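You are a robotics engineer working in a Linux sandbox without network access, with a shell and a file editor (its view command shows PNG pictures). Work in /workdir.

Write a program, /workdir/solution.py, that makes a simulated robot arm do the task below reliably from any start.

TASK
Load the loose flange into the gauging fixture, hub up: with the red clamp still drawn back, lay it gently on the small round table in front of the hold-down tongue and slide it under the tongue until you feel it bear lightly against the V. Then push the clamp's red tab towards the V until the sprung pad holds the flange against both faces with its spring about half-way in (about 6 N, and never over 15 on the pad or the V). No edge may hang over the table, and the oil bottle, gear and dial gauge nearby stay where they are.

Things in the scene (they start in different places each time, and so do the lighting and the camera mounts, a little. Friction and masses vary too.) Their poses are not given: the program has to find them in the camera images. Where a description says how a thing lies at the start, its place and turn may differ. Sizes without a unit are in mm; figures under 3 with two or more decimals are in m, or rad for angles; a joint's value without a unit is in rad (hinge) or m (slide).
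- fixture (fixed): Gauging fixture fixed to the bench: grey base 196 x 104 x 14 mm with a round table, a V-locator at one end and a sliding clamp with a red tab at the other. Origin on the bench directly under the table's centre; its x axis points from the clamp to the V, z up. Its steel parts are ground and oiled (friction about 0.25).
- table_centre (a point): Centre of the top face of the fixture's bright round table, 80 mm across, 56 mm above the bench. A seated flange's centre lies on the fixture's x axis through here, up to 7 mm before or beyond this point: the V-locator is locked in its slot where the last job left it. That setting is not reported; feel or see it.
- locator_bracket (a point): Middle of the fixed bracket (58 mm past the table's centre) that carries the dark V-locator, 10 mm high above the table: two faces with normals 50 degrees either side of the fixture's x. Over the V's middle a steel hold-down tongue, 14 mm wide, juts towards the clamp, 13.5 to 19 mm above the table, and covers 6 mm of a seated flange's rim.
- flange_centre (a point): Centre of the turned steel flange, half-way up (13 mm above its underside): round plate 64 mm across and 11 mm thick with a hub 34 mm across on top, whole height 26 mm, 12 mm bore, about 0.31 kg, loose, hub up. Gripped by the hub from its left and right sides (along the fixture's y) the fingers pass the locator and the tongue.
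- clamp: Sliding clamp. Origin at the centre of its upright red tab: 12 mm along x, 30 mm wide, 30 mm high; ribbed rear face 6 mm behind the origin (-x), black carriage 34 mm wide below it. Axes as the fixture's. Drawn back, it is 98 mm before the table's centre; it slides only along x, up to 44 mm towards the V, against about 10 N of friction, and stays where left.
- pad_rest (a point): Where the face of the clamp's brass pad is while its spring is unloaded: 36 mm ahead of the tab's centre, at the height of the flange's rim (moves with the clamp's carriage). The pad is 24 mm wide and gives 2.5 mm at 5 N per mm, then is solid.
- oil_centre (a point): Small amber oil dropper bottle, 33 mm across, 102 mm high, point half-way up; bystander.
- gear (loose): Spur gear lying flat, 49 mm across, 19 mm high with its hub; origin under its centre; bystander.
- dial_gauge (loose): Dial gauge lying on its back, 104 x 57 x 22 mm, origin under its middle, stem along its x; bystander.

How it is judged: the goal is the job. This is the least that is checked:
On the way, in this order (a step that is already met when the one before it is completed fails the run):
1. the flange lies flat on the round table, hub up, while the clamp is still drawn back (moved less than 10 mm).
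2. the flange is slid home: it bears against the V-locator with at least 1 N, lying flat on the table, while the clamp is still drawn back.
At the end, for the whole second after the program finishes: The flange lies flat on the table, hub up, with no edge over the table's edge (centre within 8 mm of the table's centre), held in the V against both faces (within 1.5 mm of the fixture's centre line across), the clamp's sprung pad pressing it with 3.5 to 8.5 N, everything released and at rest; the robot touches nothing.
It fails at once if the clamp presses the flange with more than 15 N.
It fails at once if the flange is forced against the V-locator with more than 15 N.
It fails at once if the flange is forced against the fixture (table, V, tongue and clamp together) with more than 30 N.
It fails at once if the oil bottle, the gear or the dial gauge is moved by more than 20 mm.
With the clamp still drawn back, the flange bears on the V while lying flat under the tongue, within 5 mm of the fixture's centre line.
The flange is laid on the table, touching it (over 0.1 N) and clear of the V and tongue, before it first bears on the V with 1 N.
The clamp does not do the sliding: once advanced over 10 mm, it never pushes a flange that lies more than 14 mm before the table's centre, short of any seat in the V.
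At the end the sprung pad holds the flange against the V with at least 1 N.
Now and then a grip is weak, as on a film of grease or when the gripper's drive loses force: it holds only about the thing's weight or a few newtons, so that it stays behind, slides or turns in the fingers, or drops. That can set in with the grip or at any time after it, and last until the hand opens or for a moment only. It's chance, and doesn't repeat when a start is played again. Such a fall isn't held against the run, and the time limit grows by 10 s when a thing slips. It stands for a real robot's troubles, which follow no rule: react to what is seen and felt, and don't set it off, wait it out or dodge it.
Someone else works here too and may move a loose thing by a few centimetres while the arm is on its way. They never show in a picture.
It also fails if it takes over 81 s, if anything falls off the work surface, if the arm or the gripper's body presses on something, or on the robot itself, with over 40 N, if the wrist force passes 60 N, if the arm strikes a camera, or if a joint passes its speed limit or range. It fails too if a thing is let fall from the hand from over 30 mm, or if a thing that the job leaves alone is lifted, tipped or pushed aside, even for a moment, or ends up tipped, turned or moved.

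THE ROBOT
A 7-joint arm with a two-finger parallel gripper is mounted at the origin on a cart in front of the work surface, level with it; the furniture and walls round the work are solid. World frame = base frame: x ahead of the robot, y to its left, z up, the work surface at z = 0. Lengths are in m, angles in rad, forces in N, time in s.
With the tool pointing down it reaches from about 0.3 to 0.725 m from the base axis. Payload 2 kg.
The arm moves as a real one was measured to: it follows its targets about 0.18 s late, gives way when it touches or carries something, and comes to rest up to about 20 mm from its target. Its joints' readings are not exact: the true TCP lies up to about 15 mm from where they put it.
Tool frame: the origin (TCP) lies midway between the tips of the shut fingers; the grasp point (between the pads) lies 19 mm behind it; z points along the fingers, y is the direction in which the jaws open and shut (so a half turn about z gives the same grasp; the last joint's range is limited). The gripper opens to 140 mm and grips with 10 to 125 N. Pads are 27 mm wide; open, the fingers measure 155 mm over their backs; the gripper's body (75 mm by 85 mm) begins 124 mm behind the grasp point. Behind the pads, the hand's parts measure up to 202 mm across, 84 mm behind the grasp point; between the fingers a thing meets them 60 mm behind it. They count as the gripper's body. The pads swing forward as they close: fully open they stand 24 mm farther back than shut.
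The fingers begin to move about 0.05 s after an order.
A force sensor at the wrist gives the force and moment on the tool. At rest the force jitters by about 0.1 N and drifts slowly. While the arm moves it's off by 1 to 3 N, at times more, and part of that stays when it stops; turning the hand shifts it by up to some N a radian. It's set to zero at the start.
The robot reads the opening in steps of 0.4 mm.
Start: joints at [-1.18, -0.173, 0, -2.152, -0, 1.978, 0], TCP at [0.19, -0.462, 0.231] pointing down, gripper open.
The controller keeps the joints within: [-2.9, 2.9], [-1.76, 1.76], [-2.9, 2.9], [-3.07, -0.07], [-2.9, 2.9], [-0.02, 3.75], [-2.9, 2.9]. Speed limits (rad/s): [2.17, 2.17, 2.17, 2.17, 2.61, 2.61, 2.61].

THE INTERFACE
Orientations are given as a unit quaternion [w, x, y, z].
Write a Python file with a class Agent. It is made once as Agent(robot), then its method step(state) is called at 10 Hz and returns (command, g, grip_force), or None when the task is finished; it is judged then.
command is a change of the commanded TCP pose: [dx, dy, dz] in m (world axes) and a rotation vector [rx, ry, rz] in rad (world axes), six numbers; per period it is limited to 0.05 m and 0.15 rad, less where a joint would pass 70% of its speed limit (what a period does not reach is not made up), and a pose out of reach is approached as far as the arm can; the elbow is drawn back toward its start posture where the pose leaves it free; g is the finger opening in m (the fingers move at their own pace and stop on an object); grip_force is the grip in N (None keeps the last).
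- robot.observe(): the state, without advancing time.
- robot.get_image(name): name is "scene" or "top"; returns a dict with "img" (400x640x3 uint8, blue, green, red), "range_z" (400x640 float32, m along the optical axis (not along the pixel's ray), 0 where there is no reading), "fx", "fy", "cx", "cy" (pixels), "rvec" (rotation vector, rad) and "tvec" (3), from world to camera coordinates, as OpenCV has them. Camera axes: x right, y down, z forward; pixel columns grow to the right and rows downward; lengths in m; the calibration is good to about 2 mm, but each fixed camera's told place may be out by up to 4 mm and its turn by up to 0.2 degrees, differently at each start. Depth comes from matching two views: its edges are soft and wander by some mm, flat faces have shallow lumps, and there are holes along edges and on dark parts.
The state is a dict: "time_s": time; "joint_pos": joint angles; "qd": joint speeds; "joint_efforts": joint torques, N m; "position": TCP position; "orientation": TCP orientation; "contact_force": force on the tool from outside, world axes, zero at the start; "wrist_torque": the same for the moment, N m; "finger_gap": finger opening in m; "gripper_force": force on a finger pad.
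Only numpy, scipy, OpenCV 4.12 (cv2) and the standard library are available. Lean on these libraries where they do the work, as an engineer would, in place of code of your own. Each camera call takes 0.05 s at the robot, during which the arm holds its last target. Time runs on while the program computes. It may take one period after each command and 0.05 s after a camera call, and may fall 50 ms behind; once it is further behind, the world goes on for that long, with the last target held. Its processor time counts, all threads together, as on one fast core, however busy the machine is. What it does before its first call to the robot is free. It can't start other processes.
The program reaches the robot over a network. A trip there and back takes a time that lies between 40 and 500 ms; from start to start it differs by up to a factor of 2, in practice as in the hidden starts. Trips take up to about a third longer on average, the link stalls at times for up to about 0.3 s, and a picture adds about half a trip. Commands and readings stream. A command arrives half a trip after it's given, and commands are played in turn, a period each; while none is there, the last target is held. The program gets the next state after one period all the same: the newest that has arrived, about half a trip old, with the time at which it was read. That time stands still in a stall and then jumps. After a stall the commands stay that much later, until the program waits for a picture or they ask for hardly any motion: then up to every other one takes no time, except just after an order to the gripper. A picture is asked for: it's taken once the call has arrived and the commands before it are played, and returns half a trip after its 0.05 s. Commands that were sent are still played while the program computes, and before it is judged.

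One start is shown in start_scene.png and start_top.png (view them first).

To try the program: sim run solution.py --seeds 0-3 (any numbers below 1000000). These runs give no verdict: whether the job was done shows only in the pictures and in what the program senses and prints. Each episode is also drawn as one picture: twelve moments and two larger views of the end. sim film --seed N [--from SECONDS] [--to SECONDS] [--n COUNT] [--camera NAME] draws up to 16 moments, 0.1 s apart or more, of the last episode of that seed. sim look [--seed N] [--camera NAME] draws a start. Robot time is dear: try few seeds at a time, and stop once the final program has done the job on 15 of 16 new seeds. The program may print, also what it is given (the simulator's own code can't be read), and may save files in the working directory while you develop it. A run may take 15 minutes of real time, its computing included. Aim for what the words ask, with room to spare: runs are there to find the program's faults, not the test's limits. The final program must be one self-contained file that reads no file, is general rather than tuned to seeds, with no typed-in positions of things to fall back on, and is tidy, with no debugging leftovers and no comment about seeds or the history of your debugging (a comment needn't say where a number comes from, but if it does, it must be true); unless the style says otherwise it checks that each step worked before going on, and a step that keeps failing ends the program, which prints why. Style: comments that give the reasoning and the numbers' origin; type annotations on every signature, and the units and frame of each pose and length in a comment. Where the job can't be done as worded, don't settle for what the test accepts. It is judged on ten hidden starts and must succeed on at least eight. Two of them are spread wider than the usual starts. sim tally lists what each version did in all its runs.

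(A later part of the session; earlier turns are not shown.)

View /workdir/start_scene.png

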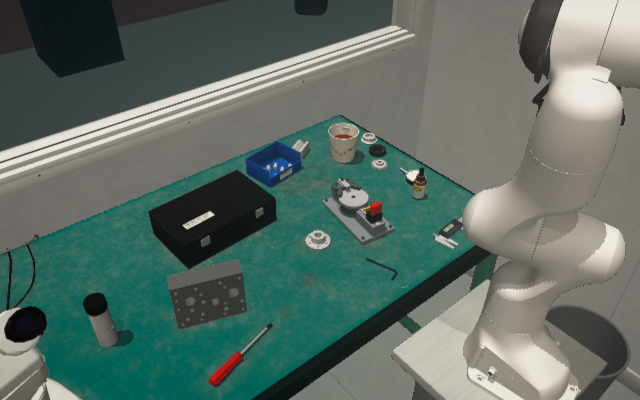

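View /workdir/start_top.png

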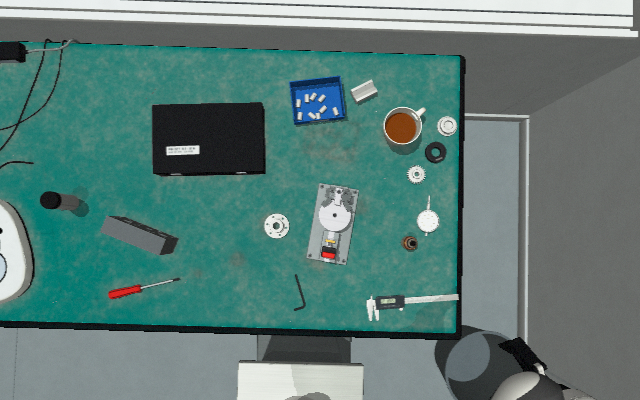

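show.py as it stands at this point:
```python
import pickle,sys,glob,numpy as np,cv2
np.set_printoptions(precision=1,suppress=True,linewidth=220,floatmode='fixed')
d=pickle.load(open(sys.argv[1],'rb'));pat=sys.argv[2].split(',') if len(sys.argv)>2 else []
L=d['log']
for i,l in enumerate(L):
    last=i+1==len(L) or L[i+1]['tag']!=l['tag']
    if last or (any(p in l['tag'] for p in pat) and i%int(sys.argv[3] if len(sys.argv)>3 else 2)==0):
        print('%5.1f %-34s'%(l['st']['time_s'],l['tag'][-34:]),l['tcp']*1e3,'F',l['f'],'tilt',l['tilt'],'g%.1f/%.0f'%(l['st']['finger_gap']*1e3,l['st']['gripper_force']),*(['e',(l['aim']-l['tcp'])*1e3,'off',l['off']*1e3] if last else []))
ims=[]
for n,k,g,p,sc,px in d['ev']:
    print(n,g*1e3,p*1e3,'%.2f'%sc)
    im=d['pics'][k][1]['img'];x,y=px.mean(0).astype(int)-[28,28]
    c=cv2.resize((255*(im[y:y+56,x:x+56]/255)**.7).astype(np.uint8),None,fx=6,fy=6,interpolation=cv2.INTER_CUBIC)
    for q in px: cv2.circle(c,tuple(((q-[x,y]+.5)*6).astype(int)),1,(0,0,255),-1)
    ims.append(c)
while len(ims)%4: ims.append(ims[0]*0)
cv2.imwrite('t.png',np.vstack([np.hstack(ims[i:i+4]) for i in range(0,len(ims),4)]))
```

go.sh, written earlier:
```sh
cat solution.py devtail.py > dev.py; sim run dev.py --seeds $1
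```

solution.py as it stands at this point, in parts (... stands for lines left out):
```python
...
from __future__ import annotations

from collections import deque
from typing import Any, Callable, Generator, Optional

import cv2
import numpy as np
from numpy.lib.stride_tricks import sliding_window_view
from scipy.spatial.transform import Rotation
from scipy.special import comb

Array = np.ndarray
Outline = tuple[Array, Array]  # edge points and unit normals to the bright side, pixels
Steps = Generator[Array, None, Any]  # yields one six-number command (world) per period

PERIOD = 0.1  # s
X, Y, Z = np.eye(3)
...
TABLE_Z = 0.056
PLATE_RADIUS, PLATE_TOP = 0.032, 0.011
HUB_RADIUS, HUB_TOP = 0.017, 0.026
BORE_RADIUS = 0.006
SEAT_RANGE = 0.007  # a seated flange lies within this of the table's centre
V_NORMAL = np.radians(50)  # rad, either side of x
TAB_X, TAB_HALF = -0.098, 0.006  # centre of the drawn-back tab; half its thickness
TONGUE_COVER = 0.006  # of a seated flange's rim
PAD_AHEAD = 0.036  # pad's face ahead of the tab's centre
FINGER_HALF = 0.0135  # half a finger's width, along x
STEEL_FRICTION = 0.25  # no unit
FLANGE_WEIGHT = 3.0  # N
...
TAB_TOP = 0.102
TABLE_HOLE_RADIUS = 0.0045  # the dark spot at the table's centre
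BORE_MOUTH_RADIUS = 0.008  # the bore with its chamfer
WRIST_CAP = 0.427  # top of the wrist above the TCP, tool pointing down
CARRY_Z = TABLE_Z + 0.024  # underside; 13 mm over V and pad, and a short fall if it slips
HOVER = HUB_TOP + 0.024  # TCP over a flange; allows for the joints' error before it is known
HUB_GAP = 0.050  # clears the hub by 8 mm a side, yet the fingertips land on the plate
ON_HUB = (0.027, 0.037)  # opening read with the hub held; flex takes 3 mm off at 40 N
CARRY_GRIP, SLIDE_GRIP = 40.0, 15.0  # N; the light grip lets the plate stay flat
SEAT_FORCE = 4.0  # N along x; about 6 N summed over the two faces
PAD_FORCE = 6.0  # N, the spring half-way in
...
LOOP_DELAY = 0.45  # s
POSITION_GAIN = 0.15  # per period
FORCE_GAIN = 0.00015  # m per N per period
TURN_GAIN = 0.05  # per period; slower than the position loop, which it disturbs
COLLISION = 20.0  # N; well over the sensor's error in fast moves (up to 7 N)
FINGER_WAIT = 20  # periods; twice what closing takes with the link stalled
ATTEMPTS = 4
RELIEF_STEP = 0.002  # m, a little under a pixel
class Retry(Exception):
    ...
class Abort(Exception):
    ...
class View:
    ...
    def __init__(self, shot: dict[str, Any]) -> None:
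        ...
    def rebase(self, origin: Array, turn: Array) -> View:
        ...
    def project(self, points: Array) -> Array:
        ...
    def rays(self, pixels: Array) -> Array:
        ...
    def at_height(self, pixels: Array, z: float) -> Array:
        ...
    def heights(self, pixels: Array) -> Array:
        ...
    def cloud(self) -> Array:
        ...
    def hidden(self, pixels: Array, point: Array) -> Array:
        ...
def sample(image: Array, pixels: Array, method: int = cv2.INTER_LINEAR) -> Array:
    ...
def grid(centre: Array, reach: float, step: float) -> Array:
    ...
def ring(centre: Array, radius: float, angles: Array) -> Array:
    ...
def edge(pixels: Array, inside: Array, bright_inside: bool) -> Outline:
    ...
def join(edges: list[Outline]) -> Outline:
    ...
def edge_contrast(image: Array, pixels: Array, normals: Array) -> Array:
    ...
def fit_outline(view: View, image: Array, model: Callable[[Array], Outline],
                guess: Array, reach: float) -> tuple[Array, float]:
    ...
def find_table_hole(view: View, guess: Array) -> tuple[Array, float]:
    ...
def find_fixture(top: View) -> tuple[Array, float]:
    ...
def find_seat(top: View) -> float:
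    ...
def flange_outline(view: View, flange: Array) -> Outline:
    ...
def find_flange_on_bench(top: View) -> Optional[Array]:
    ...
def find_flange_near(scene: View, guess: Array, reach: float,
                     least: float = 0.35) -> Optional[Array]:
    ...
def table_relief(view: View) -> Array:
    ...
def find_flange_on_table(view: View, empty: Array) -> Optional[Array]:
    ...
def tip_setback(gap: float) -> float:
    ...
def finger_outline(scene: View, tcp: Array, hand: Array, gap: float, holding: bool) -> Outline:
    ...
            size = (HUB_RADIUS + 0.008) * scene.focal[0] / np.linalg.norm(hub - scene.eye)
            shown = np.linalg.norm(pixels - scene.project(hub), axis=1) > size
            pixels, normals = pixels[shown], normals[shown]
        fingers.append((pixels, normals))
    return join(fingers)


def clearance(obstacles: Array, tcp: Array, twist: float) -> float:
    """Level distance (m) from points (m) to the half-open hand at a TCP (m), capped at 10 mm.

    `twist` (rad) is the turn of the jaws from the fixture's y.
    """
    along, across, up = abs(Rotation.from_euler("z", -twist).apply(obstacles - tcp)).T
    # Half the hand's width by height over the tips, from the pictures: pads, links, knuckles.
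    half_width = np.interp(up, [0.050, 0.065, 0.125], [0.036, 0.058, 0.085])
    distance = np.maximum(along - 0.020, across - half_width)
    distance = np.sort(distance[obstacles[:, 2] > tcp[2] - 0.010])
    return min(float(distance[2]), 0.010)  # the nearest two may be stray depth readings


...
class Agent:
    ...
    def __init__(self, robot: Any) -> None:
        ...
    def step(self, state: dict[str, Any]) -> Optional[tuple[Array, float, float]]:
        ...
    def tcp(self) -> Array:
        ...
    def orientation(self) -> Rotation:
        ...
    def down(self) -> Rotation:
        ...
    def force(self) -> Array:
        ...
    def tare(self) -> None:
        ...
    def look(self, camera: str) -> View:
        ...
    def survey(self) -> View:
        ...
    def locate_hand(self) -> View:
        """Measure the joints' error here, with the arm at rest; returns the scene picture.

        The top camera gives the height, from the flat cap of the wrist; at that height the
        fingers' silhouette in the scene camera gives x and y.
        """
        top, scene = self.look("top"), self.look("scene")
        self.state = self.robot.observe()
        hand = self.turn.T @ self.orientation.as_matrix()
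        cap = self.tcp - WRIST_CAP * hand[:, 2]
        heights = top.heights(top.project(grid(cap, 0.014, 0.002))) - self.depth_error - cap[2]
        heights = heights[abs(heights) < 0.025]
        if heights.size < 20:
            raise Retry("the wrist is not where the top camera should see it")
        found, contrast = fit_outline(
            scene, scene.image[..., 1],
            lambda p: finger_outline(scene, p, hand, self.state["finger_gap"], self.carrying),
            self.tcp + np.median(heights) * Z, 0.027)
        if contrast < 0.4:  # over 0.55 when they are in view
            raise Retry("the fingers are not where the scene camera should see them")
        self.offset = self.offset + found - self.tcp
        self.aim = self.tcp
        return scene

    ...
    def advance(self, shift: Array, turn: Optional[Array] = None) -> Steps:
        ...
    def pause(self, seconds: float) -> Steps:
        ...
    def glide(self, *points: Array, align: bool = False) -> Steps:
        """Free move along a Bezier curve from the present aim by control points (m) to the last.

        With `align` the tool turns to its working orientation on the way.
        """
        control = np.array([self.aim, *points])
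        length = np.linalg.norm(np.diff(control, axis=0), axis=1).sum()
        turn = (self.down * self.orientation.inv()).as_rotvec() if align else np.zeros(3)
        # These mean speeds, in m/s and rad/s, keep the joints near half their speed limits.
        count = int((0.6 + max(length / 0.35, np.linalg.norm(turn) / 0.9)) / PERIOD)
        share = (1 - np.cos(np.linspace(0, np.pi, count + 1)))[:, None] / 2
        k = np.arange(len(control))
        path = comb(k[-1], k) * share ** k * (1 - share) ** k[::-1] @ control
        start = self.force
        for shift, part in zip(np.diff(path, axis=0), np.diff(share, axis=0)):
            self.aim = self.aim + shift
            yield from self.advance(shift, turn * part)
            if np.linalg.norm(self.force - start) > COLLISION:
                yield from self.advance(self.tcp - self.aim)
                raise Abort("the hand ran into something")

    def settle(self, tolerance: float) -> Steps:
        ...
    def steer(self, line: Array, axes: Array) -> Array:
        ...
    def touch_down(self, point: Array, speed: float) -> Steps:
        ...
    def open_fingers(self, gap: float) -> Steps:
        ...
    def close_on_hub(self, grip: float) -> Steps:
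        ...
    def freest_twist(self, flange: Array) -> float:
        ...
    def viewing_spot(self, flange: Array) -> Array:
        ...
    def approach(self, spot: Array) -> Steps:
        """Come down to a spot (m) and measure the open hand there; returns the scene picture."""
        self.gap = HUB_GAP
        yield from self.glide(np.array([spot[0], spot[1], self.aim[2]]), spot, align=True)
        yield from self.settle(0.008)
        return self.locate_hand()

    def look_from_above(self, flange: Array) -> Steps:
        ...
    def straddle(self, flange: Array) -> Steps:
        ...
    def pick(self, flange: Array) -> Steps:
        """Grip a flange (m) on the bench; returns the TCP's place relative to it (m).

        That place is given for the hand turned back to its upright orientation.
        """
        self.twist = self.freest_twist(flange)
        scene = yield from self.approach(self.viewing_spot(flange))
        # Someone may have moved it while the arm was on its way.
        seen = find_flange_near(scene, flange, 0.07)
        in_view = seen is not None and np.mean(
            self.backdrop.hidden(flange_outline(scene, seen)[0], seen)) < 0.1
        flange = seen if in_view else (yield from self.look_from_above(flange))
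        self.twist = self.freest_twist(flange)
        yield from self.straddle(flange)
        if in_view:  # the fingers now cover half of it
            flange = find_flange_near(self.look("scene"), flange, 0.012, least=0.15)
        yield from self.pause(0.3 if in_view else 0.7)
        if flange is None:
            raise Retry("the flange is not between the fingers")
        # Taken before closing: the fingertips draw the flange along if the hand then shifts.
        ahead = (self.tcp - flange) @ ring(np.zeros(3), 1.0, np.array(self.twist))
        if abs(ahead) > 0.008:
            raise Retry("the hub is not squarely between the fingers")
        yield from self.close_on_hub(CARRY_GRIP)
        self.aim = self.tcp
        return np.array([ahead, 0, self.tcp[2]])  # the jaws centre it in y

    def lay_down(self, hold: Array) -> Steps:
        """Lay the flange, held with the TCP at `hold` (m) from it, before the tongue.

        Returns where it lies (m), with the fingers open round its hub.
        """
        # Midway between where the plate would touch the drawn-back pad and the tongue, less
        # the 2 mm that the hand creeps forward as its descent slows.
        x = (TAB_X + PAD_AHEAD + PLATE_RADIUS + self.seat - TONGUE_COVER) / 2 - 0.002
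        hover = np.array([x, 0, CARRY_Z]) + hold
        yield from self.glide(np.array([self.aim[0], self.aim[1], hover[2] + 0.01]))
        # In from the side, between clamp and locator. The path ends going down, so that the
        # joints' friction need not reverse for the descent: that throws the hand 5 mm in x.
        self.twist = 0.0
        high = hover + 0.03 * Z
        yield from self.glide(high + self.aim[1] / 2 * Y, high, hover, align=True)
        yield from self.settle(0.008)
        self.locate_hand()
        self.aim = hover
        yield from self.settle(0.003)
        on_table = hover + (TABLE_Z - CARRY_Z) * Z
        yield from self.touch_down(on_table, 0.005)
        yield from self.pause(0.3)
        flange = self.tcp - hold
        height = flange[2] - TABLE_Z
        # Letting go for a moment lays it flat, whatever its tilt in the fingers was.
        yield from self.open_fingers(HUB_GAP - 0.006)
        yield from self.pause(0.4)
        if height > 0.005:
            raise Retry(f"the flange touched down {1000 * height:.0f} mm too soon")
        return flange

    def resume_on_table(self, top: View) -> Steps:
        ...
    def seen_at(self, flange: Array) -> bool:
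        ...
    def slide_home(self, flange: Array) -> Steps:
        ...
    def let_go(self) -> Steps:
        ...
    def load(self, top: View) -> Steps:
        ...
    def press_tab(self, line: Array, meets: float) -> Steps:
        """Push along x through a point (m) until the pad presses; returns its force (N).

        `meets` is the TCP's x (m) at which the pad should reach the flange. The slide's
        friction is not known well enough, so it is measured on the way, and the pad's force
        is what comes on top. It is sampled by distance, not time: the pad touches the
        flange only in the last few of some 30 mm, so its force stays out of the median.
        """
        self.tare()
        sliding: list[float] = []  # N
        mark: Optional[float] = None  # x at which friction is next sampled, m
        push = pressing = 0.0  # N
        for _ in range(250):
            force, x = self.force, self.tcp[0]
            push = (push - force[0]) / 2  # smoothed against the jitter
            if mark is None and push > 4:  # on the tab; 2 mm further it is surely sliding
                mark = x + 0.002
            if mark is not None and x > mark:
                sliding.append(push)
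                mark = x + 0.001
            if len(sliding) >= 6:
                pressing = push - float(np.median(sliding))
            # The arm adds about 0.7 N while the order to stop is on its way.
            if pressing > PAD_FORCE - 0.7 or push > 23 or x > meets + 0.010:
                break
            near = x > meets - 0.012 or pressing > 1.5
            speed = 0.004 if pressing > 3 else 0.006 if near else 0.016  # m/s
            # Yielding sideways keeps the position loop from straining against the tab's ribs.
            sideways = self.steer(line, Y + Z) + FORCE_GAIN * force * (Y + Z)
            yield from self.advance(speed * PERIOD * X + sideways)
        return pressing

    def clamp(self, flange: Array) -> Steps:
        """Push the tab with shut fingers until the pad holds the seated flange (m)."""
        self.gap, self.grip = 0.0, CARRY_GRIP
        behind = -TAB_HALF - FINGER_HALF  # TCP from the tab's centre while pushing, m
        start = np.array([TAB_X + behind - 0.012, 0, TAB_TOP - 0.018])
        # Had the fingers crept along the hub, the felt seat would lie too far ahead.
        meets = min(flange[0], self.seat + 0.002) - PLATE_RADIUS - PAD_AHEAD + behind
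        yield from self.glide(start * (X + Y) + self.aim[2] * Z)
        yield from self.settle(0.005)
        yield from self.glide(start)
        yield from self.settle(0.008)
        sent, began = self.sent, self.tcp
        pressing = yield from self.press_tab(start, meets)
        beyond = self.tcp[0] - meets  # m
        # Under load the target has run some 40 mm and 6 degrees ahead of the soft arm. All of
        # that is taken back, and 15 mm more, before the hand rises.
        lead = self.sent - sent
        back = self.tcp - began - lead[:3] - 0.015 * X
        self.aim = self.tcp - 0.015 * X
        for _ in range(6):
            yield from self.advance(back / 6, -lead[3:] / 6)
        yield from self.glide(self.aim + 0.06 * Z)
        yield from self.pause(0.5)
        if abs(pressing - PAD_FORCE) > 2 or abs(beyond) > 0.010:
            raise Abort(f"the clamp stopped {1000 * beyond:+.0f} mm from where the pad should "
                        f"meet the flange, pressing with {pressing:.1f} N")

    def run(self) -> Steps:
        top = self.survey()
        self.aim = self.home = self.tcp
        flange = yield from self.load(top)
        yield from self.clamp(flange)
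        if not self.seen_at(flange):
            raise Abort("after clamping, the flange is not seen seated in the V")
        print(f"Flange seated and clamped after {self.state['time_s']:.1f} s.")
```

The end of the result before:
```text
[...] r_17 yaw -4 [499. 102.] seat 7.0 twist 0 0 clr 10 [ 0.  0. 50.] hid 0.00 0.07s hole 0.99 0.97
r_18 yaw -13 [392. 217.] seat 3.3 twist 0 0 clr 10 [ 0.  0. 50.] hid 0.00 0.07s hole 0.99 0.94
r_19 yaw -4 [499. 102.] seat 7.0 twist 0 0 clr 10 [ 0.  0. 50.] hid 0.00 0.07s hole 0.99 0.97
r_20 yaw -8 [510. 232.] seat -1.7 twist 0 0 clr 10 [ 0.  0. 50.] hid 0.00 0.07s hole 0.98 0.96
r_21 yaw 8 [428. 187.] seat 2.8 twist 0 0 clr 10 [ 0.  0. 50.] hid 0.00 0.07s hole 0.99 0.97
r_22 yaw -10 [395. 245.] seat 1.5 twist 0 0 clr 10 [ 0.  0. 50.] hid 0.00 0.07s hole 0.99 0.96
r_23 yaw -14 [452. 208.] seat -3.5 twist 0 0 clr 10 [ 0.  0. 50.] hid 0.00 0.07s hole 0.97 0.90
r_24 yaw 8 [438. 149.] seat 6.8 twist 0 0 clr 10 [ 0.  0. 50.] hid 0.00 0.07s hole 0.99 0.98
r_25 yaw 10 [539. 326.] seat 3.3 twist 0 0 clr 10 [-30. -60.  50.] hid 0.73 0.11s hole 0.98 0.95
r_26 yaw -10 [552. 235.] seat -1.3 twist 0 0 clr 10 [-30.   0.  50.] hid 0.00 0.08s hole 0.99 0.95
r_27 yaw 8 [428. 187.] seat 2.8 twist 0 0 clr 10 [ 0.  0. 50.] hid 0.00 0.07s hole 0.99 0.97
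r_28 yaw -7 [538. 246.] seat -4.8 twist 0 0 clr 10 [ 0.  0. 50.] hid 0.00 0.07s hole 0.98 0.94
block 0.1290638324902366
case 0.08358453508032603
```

```bash
cd /workdir; python3 - <<'E'
s=open('solution.py').read()
def rep(a,b):
    global s
    assert a in s,a
    s=s.replace(a,b)
rep('''def clearance(''','''def bezier(control: Array, shares: Array) -> Array:
    """Points (m) at shares of 0 to 1 along the Bezier curve of some control points (m)."""
    k, t = np.arange(len(control)), shares[:, None]
    return comb(k[-1], k) * t ** k * (1 - t) ** k[::-1] @ control


def clearance(''')
rep('''        share = (1 - np.cos(np.linspace(0, np.pi, count + 1)))[:, None] / 2
        k = np.arange(len(control))
        path = comb(k[-1], k) * share ** k * (1 - share) ** k[::-1] @ control
''','''        shares = (1 - np.cos(np.linspace(0, np.pi, count + 1))) / 2
''')
rep("zip(np.diff(path, axis=0), np.diff(share, axis=0))","zip(np.diff(bezier(control, shares), axis=0), np.diff(shares))")
a=s.index("        yield from self.glide(np.array([self.aim[0], self.aim[1], hover[2] + 0.01]))");b=s.index("        yield from self.settle(0.008)\n        self.locate_hand()")
s=s[:a]+'''        # In from the side, between clamp and locator, and over whatever else is in the way.
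        route = np.array([self.aim, hover + self.aim[1] / 2 * Y, hover, hover])
        others = self.obstacles[abs(self.obstacles[:, 1]) > 0.06]  # the fixture is narrower
        distances = cdist(others[:, :2], bezier(route, np.linspace(0, 1, 30))[:, :2]).min(axis=1)
        tallest = others[distances < PLATE_RADIUS + 0.015, 2].max(initial=0)
        route[:2, 2] = max(CARRY_Z + 0.010, tallest + 0.020) + hold[2]
        # The path ends going down, so that the joints' friction need not reverse for the
        # descent: that throws the hand 5 mm in x.
        route[1:3, 2] = max(route[0, 2], hover[2] + 0.030)
        yield from self.glide(route[0])
        self.twist = 0.0
        yield from self.glide(*route[1:], align=True)
'''+s[b:]
rep("from scipy.spatial.transform","from scipy.spatial.distance import cdist\nfrom scipy.spatial.transform")
rep('''        if in_view:  # the fingers now cover half of it
            flange = find_flange_near(self.look("scene"), flange, 0.012, least=0.15)
        yield from self.pause(0.3 if in_view else 0.7)
        if flange is None:
            raise Retry("the flange is not between the fingers")
''','''        # A last look, if the fingers leave enough of it in view.
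        seen = find_flange_near(self.look("scene"), flange, 0.012, least=0.2)
        if in_view and seen is not None:
            flange = seen
        yield from self.pause(0.3)
''')
open('solution.py','w').write(s)
E
sh go.sh 14,3,13,5 | grep -v drawn; python3 sum.py 29 30 31 32
```

```text
seed 14: ran (51.28 s, 0.48 s of it while the program computed)
  peaks (forces smoothed over 0.04 s; joint_speed as a share of its limit): {'wrist_N': 15.89, 'joint_speed': 0.41}
  printed:
    laid -17.4 -0.3 seat felt 2.7 seen 3.3
    Flange seated and clamped after 48.9 s.
    data/r_32_2470.pkl seat 3.3
seed 3: ran (44.64 s, 0.71 s of it while the program computed)
  peaks (forces smoothed over 0.04 s; joint_speed as a share of its limit): {'wrist_N': 15.66, 'joint_speed': 0.57}; upsets: ['flange was moved 25 mm at 2.5 s']
  printed:
    laid -18.5 -1.0 seat felt -7.4 seen -3.3
    Flange seated and clamped after 42.1 s.
    data/r_30_2474.pkl seat -3.3
seed 13: ran (44.71 s, 0.5 s of it while the program computed)
  peaks (forces smoothed over 0.04 s; joint_speed as a share of its limit): {'wrist_N': 15.75, 'joint_speed': 0.4}; upsets: ['flange was moved 32 mm at 2.4 s']
  printed:
    laid -20.6 -0.4 seat felt -6.0 seen -4.8
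    Flange seated and clamped after 42.5 s.
    data/r_29_2473.pkl seat -4.8
seed 5: ran (43.62 s, 0.38 s of it while the program computed)
  peaks (forces smoothed over 0.04 s; joint_speed as a share of its limit): {'wrist_N': 15.7, 'joint_speed': 0.41}
  printed:
    laid -20.3 0.2 seat felt -5.4 seen -4.8
    Flange seated and clamped after 41.4 s.
    data/r_31_2471.pkl seat -4.8
4 run
== 29 seat -4.8 T 42.5
 fits [('locate', 0.71), ('find_f', 0.53), ('find_f', 0.3), ('locate', 0.81)]
  straddle/touch_down t 10.0 [-133.1  338.6    7.7] xrange [-134.4 -130.4] Fend [-0.3  0.1  0.2] max [1.6 0.7 3.1] off [-4.0  3.7 -4.3] tilt [ 0.0 -0.1 -0.0]
  lay_down/touch_down t 19.6 [-20.6  -0.3  69.1] xrange [-23.1 -18.7] Fend [ 0.2 -0.0  0.2] max [0.7 0.1 2.8] off [-0.8  6.7 -3.8] tilt [0.4 0.4 0.4]
  slide_home t 25.3 [-3.5 -0.5 69.5] xrange [-18.1  -3.5] Fend [-4.6 -0.4  2.7] max [4.9 0.4 3.0] off [-0.8  6.7 -3.8] tilt [-0.1 -0.4  0.2]
  tab at -115.8 plateau 9.8(sd 0.22) early 10.2 pad 5.9 knee->end 2.24 s_from_travel -5.3 z 83.2 F [-15.5  -0.6   0.2] end [-95.8  -2.2 140.5] [-0.3 -1.2 -0.2]
== 30 seat -3.3 T 42.1
 fits [('locate', 0.46), ('find_f', 0.73), ('find_f', 0.25), ('locate', 0.74)]
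  straddle/touch_down t 9.8 [-131.9  388.5    7.9] xrange [-132.6 -131.9] Fend [0.2 0.2 0.1] max [0.2 0.4 2.2] off [-7.0 -0.2 -4.2] tilt [-0.1 -0.1  0.0]
  lay_down/touch_down t 19.6 [-19.6  -0.8  69.3] xrange [-24.4 -19.1] Fend [ 0.1 -0.5  0.2] max [0.7 0.5 3.4] off [-2.8  3.3 -2.9] tilt [0.5 0.6 0.4]
  slide_home t 24.9 [-5.8 -0.5 69.2] xrange [-16.8  -5.8] Fend [-4.7  0.5  3.2] max [4.9 0.7 3.2] off [-2.8  3.3 -2.9] tilt [-0.1 -0.3  0.2]
  tab at -116.9 plateau 10.1(sd 0.19) early 10.1 pad 5.6 knee->end 1.68 s_from_travel -4.0 z 82.2 F [-15.4  -0.7  -0.7] end [-96.2  -3.6 139.5] [-0.7 -1.3 -0.4]
== 31 seat -4.8 T 41.4
 fits [('locate', 0.84), ('find_f', 0.58), ('find_f', 0.31), ('locate', 0.9)]
  straddle/touch_down t 9.4 [-229.1  288.8    6.5] xrange [-229.2 -228.0] Fend [ 0.1 -0.0  0.4] max [0.5 0.7 3.0] off [-6.0  0.0 -4.6] tilt [-0.0  0.0  0.2]
  lay_down/touch_down t 18.9 [-22.4   0.2  67.9] xrange [-24.5 -21.3] Fend [ 0.4 -0.1 -0.2] max [0.9 0.2 3.0] off [-5.0  6.2 -3.6] tilt [0.4 0.3 0.1]
  slide_home t 24.6 [-5.5  0.3 67.9] xrange [-20.5  -5.5] Fend [-4.3 -0.2  2.5] max [4.3 0.3 2.6] off [-5.0  6.2 -3.6] tilt [ 0.1 -0.4  0.0]
  tab at -116.3 plateau 9.8(sd 0.13) early 9.7 pad 5.6 knee->end 1.73 s_from_travel -4.4 z 82.6 F [-15.0  -0.1  -0.4] end [-95.3  -0.0 139.7] [ 0.1 -1.1 -0.0]
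== 32 seat 3.3 T 48.9
 fits [('locate', 0.63), ('find_f', 0.14), ('find_f', 0.14), ('locate', 0.69)]
  straddle/touch_down t 14.6 [-25.6 360.2   8.5] xrange [-26.3 -23.1] Fend [-0.8 -0.3  1.7] max [0.8 0.3 2.3] off [-7.5  8.8 -3.1] tilt [-0.3 -0.1 -0.6]
  lay_down/touch_down t 25.1 [-20.6  -0.3  68.4] xrange [-20.9 -17.9] Fend [-0.4  0.4  1.7] max [1.1 0.4 3.0] off [-4.2 12.8 -2.9] tilt [0.3 0.2 0.4]
  slide_home t 32.1 [ 2.3  0.4 69.0] xrange [-17.9   2.3] Fend [-4.3  0.4  2.3] max [4.6 0.4 2.5] off [-4.2 12.8 -2.9] tilt [0.1 0.4 0.0]
  tab at -117.8 plateau 10.1(sd 0.17) early 10.2 pad 5.8 knee->end 2.15 s_from_travel 3.0 z 83.0 F [-15.6  -1.4  -0.5] end [-89.8  -4.6 140.4] [-0.6 -0.9 -0.4]
```

```bash
cd /workdir; python3 - <<'E'
s=open('solution.py').read()
def rep(a,b):
    global s
    assert a in s,a
    s=s.replace(a,b)
rep("        if contrast < 0.4:  # over 0.55 when they are in view\n","        if contrast < 0.3:  # over 0.45 when they are in view\n")
rep('''        # Had the fingers crept along the hub, the felt seat would lie too far ahead.
        meets = min(flange[0], self.seat + 0.002) - PLATE''','''        # The seat as felt, kept near the seat as seen: the fingers may have crept on the hub.
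        seat = np.clip(flange[0], self.seat - 0.002, self.seat + 0.002)
        meets = seat - PLATE''')
rep('''        """Push the tab with shut fingers until the pad holds the seated flange (m)."""''','''        """Push the tab with shut fingers onto the seated flange (m); returns the pad force (N)."""''')
rep('''pressing with {pressing:.1f} N")
''','''pressing with {pressing:.1f} N")
        return pressing
''')
rep("        yield from self.clamp(flange)","        pressing = yield from self.clamp(flange)")
rep('''        print(f"Flange seated and clamped after {self.state['time_s']:.1f} s.")''','''        print(f"Flange seated at x = {1000 * flange[0]:+.0f} mm and clamped with about "
              f"{pressing:.1f} N, after {self.state['time_s']:.1f} s.")''')
rep('''        return pressing

    def clamp''','''        # The last readings are still on their way; take the peak while the arm comes to rest.
        for _ in range(round(LOOP_DELAY / PERIOD)):
            yield from self.pause(PERIOD)
            push = (push - self.force[0]) / 2
            if len(sliding) >= 6:
                pressing = max(pressing, push - float(np.median(sliding)))
        return pressing

    def clamp''') if False else None
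open('solution.py','w').write(s)
E
cat solution.py; awk 'length>100' solution.py; python3 show.py data/r_30_* >/dev/null
```

View /workdir/t.png

```text
"""Load the flange into the gauging fixture and clamp it.

Neither the joint readings nor the cameras' told places are good enough for this job, so
the hand and the flange are measured in the same pictures as the fixture, and every
contact (plate, table, V, pad) is found by force.

Units: m, rad, N, s, unless a comment says pixels. Frames: "world" is the robot's base
frame; "fixture" has its origin on the bench under the table's centre, x towards the V and
z up. Positions, forces and lengths are in the fixture frame unless marked otherwise.
A flange's position is the centre of its underside.
"""
from __future__ import annotations

from collections import deque
from typing import Any, Callable, Generator, Optional

import cv2
import numpy as np
from numpy.lib.stride_tricks import sliding_window_view
from scipy.spatial.distance import cdist
from scipy.spatial.transform import Rotation
from scipy.special import comb

Array = np.ndarray
Outline = tuple[Array, Array]  # edge points and unit normals to the bright side, pixels
Steps = Generator[Array, None, Any]  # yields one six-number command (world) per period

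PERIOD = 0.1  # s
X, Y, Z = np.eye(3)

# Sizes from the task description, m.
TABLE_Z = 0.056
PLATE_RADIUS, PLATE_TOP = 0.032, 0.011
HUB_RADIUS, HUB_TOP = 0.017, 0.026
BORE_RADIUS = 0.006
SEAT_RANGE = 0.007  # a seated flange lies within this of the table's centre
V_NORMAL = np.radians(50)  # rad, either side of x
TAB_X, TAB_HALF = -0.098, 0.006  # centre of the drawn-back tab; half its thickness
TONGUE_COVER = 0.006  # of a seated flange's rim
PAD_AHEAD = 0.036  # pad's face ahead of the tab's centre
FINGER_HALF = 0.0135  # half a finger's width, along x
STEEL_FRICTION = 0.25  # no unit
FLANGE_WEIGHT = 3.0  # N

# Sizes measured in the camera pictures, m.
TAB_TOP = 0.102
TABLE_HOLE_RADIUS = 0.0045  # the dark spot at the table's centre
BORE_MOUTH_RADIUS = 0.008  # the bore with its chamfer
WRIST_CAP = 0.427  # top of the wrist above the TCP, tool pointing down

CARRY_Z = TABLE_Z + 0.024  # underside; 13 mm over V and pad, and a short fall if it slips
HOVER = HUB_TOP + 0.024  # TCP over a flange; allows for the joints' error before it is known
HUB_GAP = 0.050  # clears the hub by 8 mm a side, yet the fingertips land on the plate
ON_HUB = (0.027, 0.037)  # opening read with the hub held; flex takes 3 mm off at 40 N
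CARRY_GRIP, SLIDE_GRIP = 40.0, 15.0  # N; the light grip lets the plate stay flat
SEAT_FORCE = 4.0  # N along x; about 6 N summed over the two faces
PAD_FORCE = 6.0  # N, the spring half-way in

# Measured on the arm: it answers in the readings about 0.45 s after a command and is about
# 1 N/mm stiff. Loops that close 15 % of an error per period are then just short of overshoot.
LOOP_DELAY = 0.45  # s
POSITION_GAIN = 0.15  # per period
FORCE_GAIN = 0.00015  # m per N per period
TURN_GAIN = 0.05  # per period; slower than the position loop, which it disturbs
COLLISION = 20.0  # N; well over the sensor's error in fast moves (up to 7 N)
FINGER_WAIT = 20  # periods; twice what closing takes with the link stalled
ATTEMPTS = 4
RELIEF_STEP = 0.002  # m, a little under a pixel


class Retry(Exception):
    """A step did not work, but the job can be taken up again from a fresh look."""


class Abort(Exception):
    """The job cannot go on."""


# ---------------------------------------------------------------------------- vision

class View:
    """One camera picture with the camera's pose; world frame until `rebase` is called."""

    def __init__(self, shot: dict[str, Any]) -> None:
        self.image = shot["img"].astype(np.float32)
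        self.depth = shot["range_z"]
        self.focal = np.array([shot["fx"], shot["fy"]])  # pixels
        self.centre = np.array([shot["cx"], shot["cy"]])  # pixels
        self.axes = cv2.Rodrigues(np.asarray(shot["rvec"], float))[0]  # frame to camera
        self.eye = -self.axes.T @ np.ravel(shot["tvec"])  # m

    def rebase(self, origin: Array, turn: Array) -> View:
        """Change to the frame with this origin (m) and rotation matrix, both in the world."""
        self.eye = turn.T @ (self.eye - origin)
        self.axes = self.axes @ turn
        return self

    def project(self, points: Array) -> Array:
        """Pixels of points (m, this view's frame)."""
        local = (points - self.eye) @ self.axes.T
        return local[..., :2] / local[..., 2:] * self.focal + self.centre

    def rays(self, pixels: Array) -> Array:
        """Directions through pixels, scaled to unit depth."""
        flat = (pixels - self.centre) / self.focal
        return np.concatenate([flat, np.ones_like(flat[..., :1])], axis=-1) @ self.axes

    def at_height(self, pixels: Array, z: float) -> Array:
        """Points (m) where the pixels' rays pass height z (m)."""
        rays = self.rays(pixels)
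        return self.eye + rays * (z - self.eye[2]) / rays[..., 2:]

    def heights(self, pixels: Array) -> Array:
        """Measured height (m) at each pixel, NaN where there is no reading."""
        depth = sample(self.depth, pixels, cv2.INTER_NEAREST)
        return np.where(depth > 0, self.eye[2] + self.rays(pixels)[..., 2] * depth, np.nan)

    def cloud(self) -> Array:
        """Measured points (m), from every other row and column."""
        rows, columns = 2 * np.array(np.nonzero(self.depth[::2, ::2]))
        return self.eye + self.rays(np.c_[columns, rows]) * self.depth[rows, columns, None]

    def hidden(self, pixels: Array, point: Array) -> Array:
        """Which of a list of pixels show something well in front of a point (m)."""
        depth = sample(self.depth, pixels[None], cv2.INTER_NEAREST)[0]
        return (depth > 0) & (depth < self.axes[2] @ (point - self.eye) - 0.05)


def sample(image: Array, pixels: Array, method: int = cv2.INTER_LINEAR) -> Array:
    """Image values at a two-dimensional array of pixels."""
    return cv2.remap(image, pixels.astype(np.float32), None, method)


def grid(centre: Array, reach: float, step: float) -> Array:
    """Level square of points (m) about a centre."""
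    ticks = np.arange(-round(reach / step), round(reach / step) + 1) * step
    return centre + ticks[:, None, None] * X + ticks[None, :, None] * Y


def ring(centre: Array, radius: float, angles: Array) -> Array:
    """Points (m) on a level circle, at angles (rad) from x."""
    return centre + radius * (np.cos(angles)[..., None] * X + np.sin(angles)[..., None] * Y)


def edge(pixels: Array, inside: Array, bright_inside: bool) -> Outline:
    """Outline along a convex run of pixels that bounds the pixel `inside`."""
    normals = np.gradient(pixels, axis=0)[:, ::-1] * [1, -1]
    normals /= np.linalg.norm(normals, axis=1, keepdims=True)
    inward = np.sign(np.sum(normals * (inside - pixels), axis=1, keepdims=True))
    return pixels, normals * (inward if bright_inside else -inward)


def join(edges: list[Outline]) -> Outline:
    return np.vstack([e[0] for e in edges]), np.vstack([e[1] for e in edges])


def edge_contrast(image: Array, pixels: Array, normals: Array) -> Array:
    """Mean step in brightness across each of several outlines, from -1 to 1.

    The step saturates at about 60 grey levels so that no single strong edge can outvote
    the rest. Masked (NaN) pixels count as no edge.
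    """
    step = sample(image, pixels + normals) - sample(image, pixels - normals)
    return np.nan_to_num(np.tanh(step / 60)).mean(axis=-1)


def fit_outline(view: View, image: Array, model: Callable[[Array], Outline],
                guess: Array, reach: float) -> tuple[Array, float]:
    """Level position (m) within `reach` (m) of a guess where a model fits best; its contrast."""
    for half, step in ((reach, 0.0015), (0.002, 0.00025)):
        pixels, normals = model(guess)
        places = grid(guess, half, step).reshape(-1, 3)
        shifts = view.project(places) - view.project(guess)
        scores = edge_contrast(image, pixels + shifts[:, None], normals)
        guess = places[scores.argmax()]
    return guess, float(scores.max())


def find_table_hole(view: View, guess: Array) -> tuple[Array, float]:
    """The table's centre (m), within 20 mm of a guess, and how well it matches (0 to 1)."""
    step, spot, reach = 0.0005, 0.013, 0.020  # the spot's surround stays clear of the tongue
    radii = np.linalg.norm(grid(np.zeros(3), spot, step), axis=-1)
    template = cv2.GaussianBlur((radii > TABLE_HOLE_RADIUS).astype(np.float32), (0, 0), 3)
    patch = sample(view.image[..., 1], view.project(grid(guess, reach + spot, step)))
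    scores = cv2.matchTemplate(patch, template, cv2.TM_CCOEFF_NORMED)
    return grid(guess, reach, step).reshape(-1, 3)[scores.argmax()], float(scores.max())


def find_fixture(top: View) -> tuple[Array, float]:
    """Table's centre (m, world) and the fixture's heading (rad) from the top picture."""
    blue, green, red = cv2.split(top.image)
    is_red = (red > 2 * green) & (red > 2 * blue) & (red > 60)
    _, _, stats, blobs = cv2.connectedComponentsWithStats(is_red.astype(np.uint8))
    best_match, best = 0.6, None
    for blob in blobs[1:][stats[1:, cv2.CC_STAT_AREA] >= 20]:
        # A little below the top, as the blob includes whichever sides face the camera.
        tab = top.at_height(blob, TAB_TOP - 0.005)
        around = top.heights(top.project(grid(tab, 0.004, 0.002)))
        if np.mean(abs(around - TAB_TOP) < 0.025) < 0.3:
            continue  # red, but not at the tab's height
        # The table is the 80 mm disc at its own height, 98 mm from the tab.
        centres = ring(tab * [1, 1, 0] + TABLE_Z * Z, -TAB_X, np.radians(np.arange(0, 360, 2)))
        disc = ring(np.zeros(3), 0.033, np.radians(np.arange(0, 360, 10)))
        level = abs(top.heights(top.project(centres[:, None] + disc)) - TABLE_Z) < 0.015
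        centre, match = find_table_hole(top, centres[level.mean(axis=1).argmax()])
        along = (centre - tab)[:2]
        if match > best_match and abs(np.linalg.norm(along) + TAB_X) < 0.008:
            best_match, best = match, (centre, float(np.arctan2(along[1], along[0])))
    if best is None:
        raise Abort("no fixture with its clamp drawn back is in the top picture")
    return best


def find_seat(top: View) -> float:
    """Where along x (m) the V will seat the flange; good to about 2 mm."""
    faces = []
    for side in (1, -1):
        normal = np.array([np.cos(V_NORMAL), side * np.sin(V_NORMAL), 0])
        run = np.linspace(-0.008, 0.006, 10)[:, None] * side * np.cross(Z, normal)
        middle = (TABLE_Z + 0.005) * Z  # half-way up the 10 mm faces
        faces.append(edge(top.project(middle + PLATE_RADIUS * normal + run),
                          top.project(middle), True))
    pixels, normals = join(faces)
    seats = np.linspace(-SEAT_RANGE, SEAT_RANGE, 57)
    # With blur and shadow the dark faces were measured to look 2.5 mm nearer than they are.
    shifts = top.project(middle + (seats[:, None] - 0.0025) * X) - top.project(middle)
    contrast = edge_contrast(top.image[..., 1], pixels + shifts[:, None], normals)
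    return float(seats[contrast.argmax()])


def flange_outline(view: View, flange: Array) -> Outline:
    """Edges of a hub-up flange at a position (m).

    In the light its top faces outshine its sides and bore. In shadow it is an even grey,
    and only its silhouette against the darker mat remains.
    """
    # Radius and height (m); middle of the arc from the camera's side and its half (degrees);
    # number of points; whether the inside is the brighter.
    arcs = [(PLATE_RADIUS, PLATE_TOP, 0, 90, 24, True),
            (PLATE_RADIUS, PLATE_TOP, 180, 90, 36, True),
            (HUB_RADIUS, HUB_TOP, 0, 75, 10, True),
            (BORE_MOUTH_RADIUS, HUB_TOP, 0, 180, 12, False)]
    if flange[2] < TABLE_Z / 2:
        arcs.append((PLATE_RADIUS, 0.003, 0, 90, 36, True))  # the lowest 3 mm do not show
    facing = np.arctan2(*(view.eye - flange)[1::-1])
    edges = []
    for radius, z, middle, half, count, bright in arcs:
        angles = facing + np.radians(middle + np.linspace(-half, half, count))
        centre = flange + z * Z
        edges.append(edge(view.project(ring(centre, radius, angles)), view.project(centre), bright))
    return join(edges)


def find_flange_on_bench(top: View) -> Optional[Array]:
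    """Position (m) of the flange anywhere on the bench in the top picture, if it is there."""
    red = top.image[..., 2]  # steel against the green mat is clearest in red
    radius = PLATE_RADIUS * top.focal[0] / (top.eye[2] - PLATE_TOP)  # pixels
    half = int(1.4 * radius)
    radii = np.hypot(*np.mgrid[-half:half + 1, -half:half + 1]) / radius * PLATE_RADIUS
    template = ((radii < PLATE_RADIUS) & (radii > BORE_MOUTH_RADIUS)).astype(np.float32)
    scores = cv2.matchTemplate(red, template, cv2.TM_CCOEFF_NORMED)
    best_contrast, best = 0.6, None  # the flange scores over 0.9, other things under 0.5
    for _ in range(6):  # the gear, the dial and the like are round and bright too
        corner = cv2.minMaxLoc(scores)[3]
        cv2.circle(scores, corner, half, -1.0, cv2.FILLED)
        guess = top.at_height(np.add(corner, float(half)), PLATE_TOP) * [1, 1, 0]
        place, contrast = fit_outline(top, red, lambda p: flange_outline(top, p), guess, 0.006)
        hub = top.heights(top.project(grid(place + HUB_TOP * Z, 0.012, 0.003)))
        if contrast > best_contrast and np.mean(abs(hub - 0.022) < 0.016) > 0.5:
            best_contrast, best = contrast, place
    return best


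def find_flange_near(scene: View, guess: Array, reach: float,
                     least: float = 0.35) -> Optional[Array]:
    """Position (m) of a flat, hub-up flange at the guess's height, within `reach` (m) of it.

    In full view it has a contrast over 0.45, and clutter under 0.2; `least` lies between.
    """
    _, green, red = cv2.split(scene.image)
    # The black fingers (15 to 40 grey levels) would lend the model false edges. The mat
    # can be as dark in shadow, but stays green.
    black = ((green < 50) & (green - red < 10)).astype(np.uint8)
    red[cv2.dilate(black, np.ones((2, 2), np.uint8)) > 0] = np.nan
    place, contrast = fit_outline(scene, red, lambda p: flange_outline(scene, p), guess, reach)
    return place if contrast > least else None


def table_relief(view: View) -> Array:
    """Height (m) seen along the rays through a grid on the table's plane; NaN if unread."""
    return view.heights(view.project(grid(TABLE_Z * Z, 0.088, RELIEF_STEP)))


def find_flange_on_table(view: View, empty: Array) -> Optional[Array]:
    """Position (m) of a flange lying on the table, given the `table_relief` (m) without it.

    In shadow, steel on steel shows no edges, so this goes by depth: good to about 5 mm.
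    """
    middle = len(empty) // 2
    level = np.nanmedian(empty[middle - 8:middle + 9, middle - 8:middle + 9])
    before, now = np.maximum(empty - level, 0), np.maximum(table_relief(view) - level, 0)
    # The relief a flange at the table's centre would add, blurred as the camera blurs it.
< truncated lines 303-579 >
...iewing_spot(self, flange: Array) -> Array:
        """The free TCP position (m) nearest a flange (m) where the fingers can be made out."""
        above = flange + HOVER * Z
        hand = self.turn.T @ self.down.as_matrix()
        spots = grid(above, 0.12, 0.03).reshape(-1, 3)
        for spot in spots[np.argsort(np.linalg.norm(spots - above, axis=1))]:
            # A margin for the joints' error, which is not yet known.
            pixels = np.vstack([finger_outline(self.backdrop, spot + up * Z, hand, HUB_GAP, False)[0]
                                for up in (-0.012, 0.012)])
            dark = sample(self.backdrop.image[..., 1], pixels[None])[0] < 45  # grey levels
            if (np.mean(dark | self.backdrop.hidden(pixels, spot)) < 0.1
                    and clearance(self.obstacles, spot - 0.015 * Z, self.twist) >= 0.010):
                return spot
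        return above

    def approach(self, spot: Array) -> Steps:
        """Come down to a spot (m) and measure the open hand there; returns the scene picture."""
        self.gap = HUB_GAP
        yield from self.glide(np.array([spot[0], spot[1], self.aim[2]]), spot, align=True)
        yield from self.settle(0.008)
        return self.locate_hand()

    def look_from_above(self, flange: Array) -> Steps:
        """Step aside so that the top camera sees a flange (m); returns where it now is (m)."""
        away = (self.home - flange) * (X + Y)
        aside = flange + 0.3 * away / np.linalg.norm(away) + self.home[2] * Z
        yield from self.glide(np.array([self.aim[0], self.aim[1], aside[2]]), aside)
        yield from self.pause(0.2)
        seen = find_flange_on_bench(self.look("top"))
        if seen is None:
            raise Retry("the flange is no longer where it was")
        return seen

    def straddle(self, flange: Array) -> Steps:
        """Lower the open fingers round the hub of a flange (m), their tips just off its plate."""
        # Lifting off the plate throws the hand about 3 mm forward, so it comes down that short.
        short = flange - 0.003 * X
        over = short + (HUB_TOP + 0.008) * Z
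        if np.linalg.norm((over - self.aim)[:2]) > 0.04:  # far enough to meet something
            high = self.home[2] * Z
            yield from self.glide(self.aim * (X + Y) + high, over * (X + Y) + high,
                                  short + HOVER * Z, align=True)
            yield from self.settle(0.006)
        yield from self.glide(over, align=True)
        yield from self.settle(0.003)
        # Feeling for the plate gives the deepest grip that the 15 mm hub allows.
        on_plate = short + (PLATE_TOP - tip_setback(HUB_GAP)) * Z
        yield from self.touch_down(on_plate, 0.008)
        if self.tcp[2] > on_plate[2] + 0.006:
            raise Retry("the fingers came down on top of something")
        # The tips swing 1.3 mm forward as they close. It takes about 10 mm of command to unload
        # the arm, reverse its joints' friction and lift that much.
        yield from self.advance(0.010 * Z)

    def pick(self, flange: Array) -> Steps:
        """Grip a flange (m) on the bench; returns the TCP's place relative to it (m).

        That place is given for the hand turned back to its upright orientation.
        """
        self.twist = self.freest_twist(flange)
        scene = yield from self.approach(self.viewing_spot(flange))
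        # Someone may have moved it while the arm was on its way.
        seen = find_flange_near(scene, flange, 0.07)
        in_view = seen is not None and np.mean(
            self.backdrop.hidden(flange_outline(scene, seen)[0], seen)) < 0.1
        flange = seen if in_view else (yield from self.look_from_above(flange))
        self.twist = self.freest_twist(flange)
        yield from self.straddle(flange)
        # A last look, if the fingers leave enough of it in view.
        seen = find_flange_near(self.look("scene"), flange, 0.012, least=0.2)
        if in_view and seen is not None:
            flange = seen
        yield from self.pause(0.3)
        # Taken before closing: the fingertips draw the flange along if the hand then shifts.
        ahead = (self.tcp - flange) @ ring(np.zeros(3), 1.0, np.array(self.twist))
        if abs(ahead) > 0.008:
            raise Retry("the hub is not squarely between the fingers")
        yield from self.close_on_hub(CARRY_GRIP)
        self.aim = self.tcp
        return np.array([ahead, 0, self.tcp[2]])  # the jaws centre it in y

    def lay_down(self, hold: Array) -> Steps:
        """Lay the flange, held with the TCP at `hold` (m) from it, before the tongue.

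        Returns where it lies (m), with the fingers open round its hub.
        """
        # Midway between where the plate would touch the drawn-back pad and the tongue, less
        # the 2 mm that the hand creeps forward as its descent slows.
        x = (TAB_X + PAD_AHEAD + PLATE_RADIUS + self.seat - TONGUE_COVER) / 2 - 0.002
        hover = np.array([x, 0, CARRY_Z]) + hold
        # In from the side, between clamp and locator, and over whatever else is in the way.
        route = np.array([self.aim, hover + self.aim[1] / 2 * Y, hover, hover])
        others = self.obstacles[abs(self.obstacles[:, 1]) > 0.06]  # the fixture is narrower
        distances = cdist(others[:, :2], bezier(route, np.linspace(0, 1, 30))[:, :2]).min(axis=1)
        tallest = others[distances < PLATE_RADIUS + 0.015, 2].max(initial=0)
        route[:2, 2] = max(CARRY_Z + 0.010, tallest + 0.020) + hold[2]
        # The path ends going down, so that the joints' friction need not reverse for the
        # descent: that throws the hand 5 mm in x.
        route[1:3, 2] = max(route[0, 2], hover[2] + 0.030)
        yield from self.glide(route[0])
        self.twist = 0.0
        yield from self.glide(*route[1:], align=True)
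        yield from self.settle(0.008)
        self.locate_hand()
        self.aim = hover
        yield from self.settle(0.003)
        on_table = hover + (TABLE_Z - CARRY_Z) * Z
        yield from self.touch_down(on_table, 0.005)
        yield from self.pause(0.3)
        flange = self.tcp - hold
        height = flange[2] - TABLE_Z
        # Letting go for a moment lays it flat, whatever its tilt in the fingers was.
        yield from self.open_fingers(HUB_GAP - 0.006)
        yield from self.pause(0.4)
        if height > 0.005:
            raise Retry(f"the flange touched down {1000 * height:.0f} mm too soon")
        return flange

    def resume_on_table(self, top: View) -> Steps:
        """Put the fingers round a flange left on the table; returns where it lies (m)."""
        flange = find_flange_on_table(top, self.empty_table["top"])
        if flange is not None:
            # With the arm and its shadow gone, edges place it better than depth does.
            flange = find_flange_near(self.look("scene"), flange, 0.009)
        if flange is None:
            raise Abort("no flange lies hub up on the bench or on the table")
        self.seat = max(self.seat, float(flange[0]))  # it cannot lie beyond its seat
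        self.twist = 0.0
        yield from self.approach(flange + HOVER * Z)
        yield from self.straddle(flange)
        yield from self.pause(0.8)
        return flange

    def seen_at(self, flange: Array) -> bool:
        """Whether the scene camera bears out that the flange lies about here (m) on the table."""
        seen = find_flange_on_table(self.look("scene"), self.empty_table["scene"])
        return seen is not None and bool(np.linalg.norm(seen - flange) < 0.014)

    def slide_home(self, flange: Array) -> Steps:
        """Slide the flange (m) from between the fingers into the V; returns its new place (m)."""
        self.tare()
        yield from self.close_on_hub(SLIDE_GRIP)
        hold = self.tcp[0] - flange[0]  # m
        bearing = 0  # periods
        for _ in range(150):
            force, x = self.force, self.tcp[0] - hold
            # What the V pushes back with, once the table's friction is taken off.
            resistance = -force[0] - STEEL_FRICTION * max(FLANGE_WEIGHT + force[2], 0)
            bearing = bearing + 1 if resistance > SEAT_FORCE / 2 else 0
            # On one face alone it is pushed sideways: allow up to 2 s to slide onto both.
            if bearing >= 20 or (bearing >= 6 and abs(force[1]) < 0.5):
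                break
            # Much further, and the hub would reach the pads' edge and be squeezed out backwards.
            if x > self.seat + 0.007:
                raise Retry("the fingers slid along the hub instead of feeling the V")
            speed = 0.008 if x < self.seat - 0.006 else 0.005  # m/s
            shift = min(speed * PERIOD, 2 * FORCE_GAIN * (SEAT_FORCE - resistance)) * X
            # Along the centre line, until the V's faces take over the guiding.
            guided = resistance > 1
            shift += 2 * FORCE_GAIN * force[1] * Y if guided else self.steer(np.zeros(3), Y)
            # Leaning on it with 1.5 N keeps the plate down, clear of the tongue.
            shift += FORCE_GAIN * (force[2] - 1.5) * Z
            yield from self.advance(shift)
        else:
            raise Retry("the flange never bore steadily on the V")
        # Take the load off, so that the hand does not spring forward when it lets go.
        yield from self.advance(-0.007 * X)
        if x < self.seat - 0.005:  # the tongue's tip would stop it 6 mm short
            raise Retry("the flange was stopped short of the V")
        return np.array([x, 0, TABLE_Z])

    def let_go(self) -> Steps:
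        """Open and lift the hand until the fingertips would clear the tab."""
        yield from self.open_fingers(HUB_GAP)
        yield from self.pause(0.2)
        self.aim = self.tcp
        yield from self.advance(-0.006 * X)  # joint friction throws a rising hand forward
        yield from self.glide(self.aim + max(TAB_TOP + 0.03 - self.aim[2], 0) * Z)

    def load(self, top: View) -> Steps:
        """Get the flange seated in the V, from wherever it lies; returns its position (m)."""
        for attempt in range(ATTEMPTS):
            if attempt:
                yield from self.glide(self.aim * (X + Y) + self.home[2] * Z, self.home)
                yield from self.pause(0.3)
                top = self.look("top")
            try:
                flange = find_flange_on_bench(top)
                if flange is not None:
                    hold = yield from self.pick(flange)
                    flange = yield from self.lay_down(hold)
                else:
                    flange = yield from self.resume_on_table(top)
                flange = yield from self.slide_home(flange)
                yield from self.let_go()
                if self.seen_at(flange):
                    return flange
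                raise Retry("the flange is not seen in the V")
            except Retry as reason:
                print(f"At {self.state['time_s']:.1f} s: {reason}")
                yield from self.let_go()
        raise Abort(f"the flange was not seated in {ATTEMPTS} attempts")

    def press_tab(self, line: Array, meets: float) -> Steps:
        """Push along x through a point (m) until the pad presses; returns its force (N).

        `meets` is the TCP's x (m) at which the pad should reach the flange. The slide's
        friction is not known well enough, so it is measured on the way, and the pad's force
        is what comes on top. It is sampled by distance, not time: the pad touches the
        flange only in the last few of some 30 mm, so its force stays out of the median.
        """
        self.tare()
        sliding: list[float] = []  # N
        mark: Optional[float] = None  # x at which friction is next sampled, m
        push = pressing = 0.0  # N
        for _ in range(250):
            force, x = self.force, self.tcp[0]
            push = (push - force[0]) / 2  # smoothed against the jitter
            if mark is None and push > 4:  # on the tab; 2 mm further it is surely sliding
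                mark = x + 0.002
            if mark is not None and x > mark:
                sliding.append(push)
                mark = x + 0.001
            if len(sliding) >= 6:
                pressing = push - float(np.median(sliding))
            # The arm adds about 0.7 N while the order to stop is on its way.
            if pressing > PAD_FORCE - 0.7 or push > 23 or x > meets + 0.010:
                break
            near = x > meets - 0.012 or pressing > 1.5
            speed = 0.004 if pressing > 3 else 0.006 if near else 0.016  # m/s
            # Yielding sideways keeps the position loop from straining against the tab's ribs.
            sideways = self.steer(line, Y + Z) + FORCE_GAIN * force * (Y + Z)
            yield from self.advance(speed * PERIOD * X + sideways)
        return pressing

    def clamp(self, flange: Array) -> Steps:
        """Push the tab with shut fingers onto the seated flange (m); returns the pad force (N)."""
        self.gap, self.grip = 0.0, CARRY_GRIP
        behind = -TAB_HALF - FINGER_HALF  # TCP from the tab's centre while pushing, m
        start = np.array([TAB_X + behind - 0.012, 0, TAB_TOP - 0.018])
        # The seat as felt, kept near the seat as seen: the fingers may have crept on the hub.
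        seat = np.clip(flange[0], self.seat - 0.002, self.seat + 0.002)
        meets = seat - PLATE_RADIUS - PAD_AHEAD + behind
        yield from self.glide(start * (X + Y) + self.aim[2] * Z)
        yield from self.settle(0.005)
        yield from self.glide(start)
        yield from self.settle(0.008)
        sent, began = self.sent, self.tcp
        pressing = yield from self.press_tab(start, meets)
        beyond = self.tcp[0] - meets  # m
        # Under load the target has run some 40 mm and 6 degrees ahead of the soft arm. All of
        # that is taken back, and 15 mm more, before the hand rises.
        lead = self.sent - sent
        back = self.tcp - began - lead[:3] - 0.015 * X
        self.aim = self.tcp - 0.015 * X
        for _ in range(6):
            yield from self.advance(back / 6, -lead[3:] / 6)
        yield from self.glide(self.aim + 0.06 * Z)
        yield from self.pause(0.5)
        if abs(pressing - PAD_FORCE) > 2 or abs(beyond) > 0.010:
            raise Abort(f"the clamp stopped {1000 * beyond:+.0f} mm from where the pad should "
                        f"meet the flange, pressing with {pressing:.1f} N")
        return pressing

    def run(self) -> Steps:
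        top = self.survey()
        self.aim = self.home = self.tcp
        flange = yield from self.load(top)
        pressing = yield from self.clamp(flange)
        if not self.seen_at(flange):
            raise Abort("after clamping, the flange is not seen seated in the V")
        print(f"Flange seated at x = {1000 * flange[0]:+.0f} mm and clamped with about "
              f"{pressing:.1f} N, after {self.state['time_s']:.1f} s.")
            pixels = np.vstack([finger_outline(self.backdrop, spot + up * Z, hand, HUB_GAP, False)[0]
```

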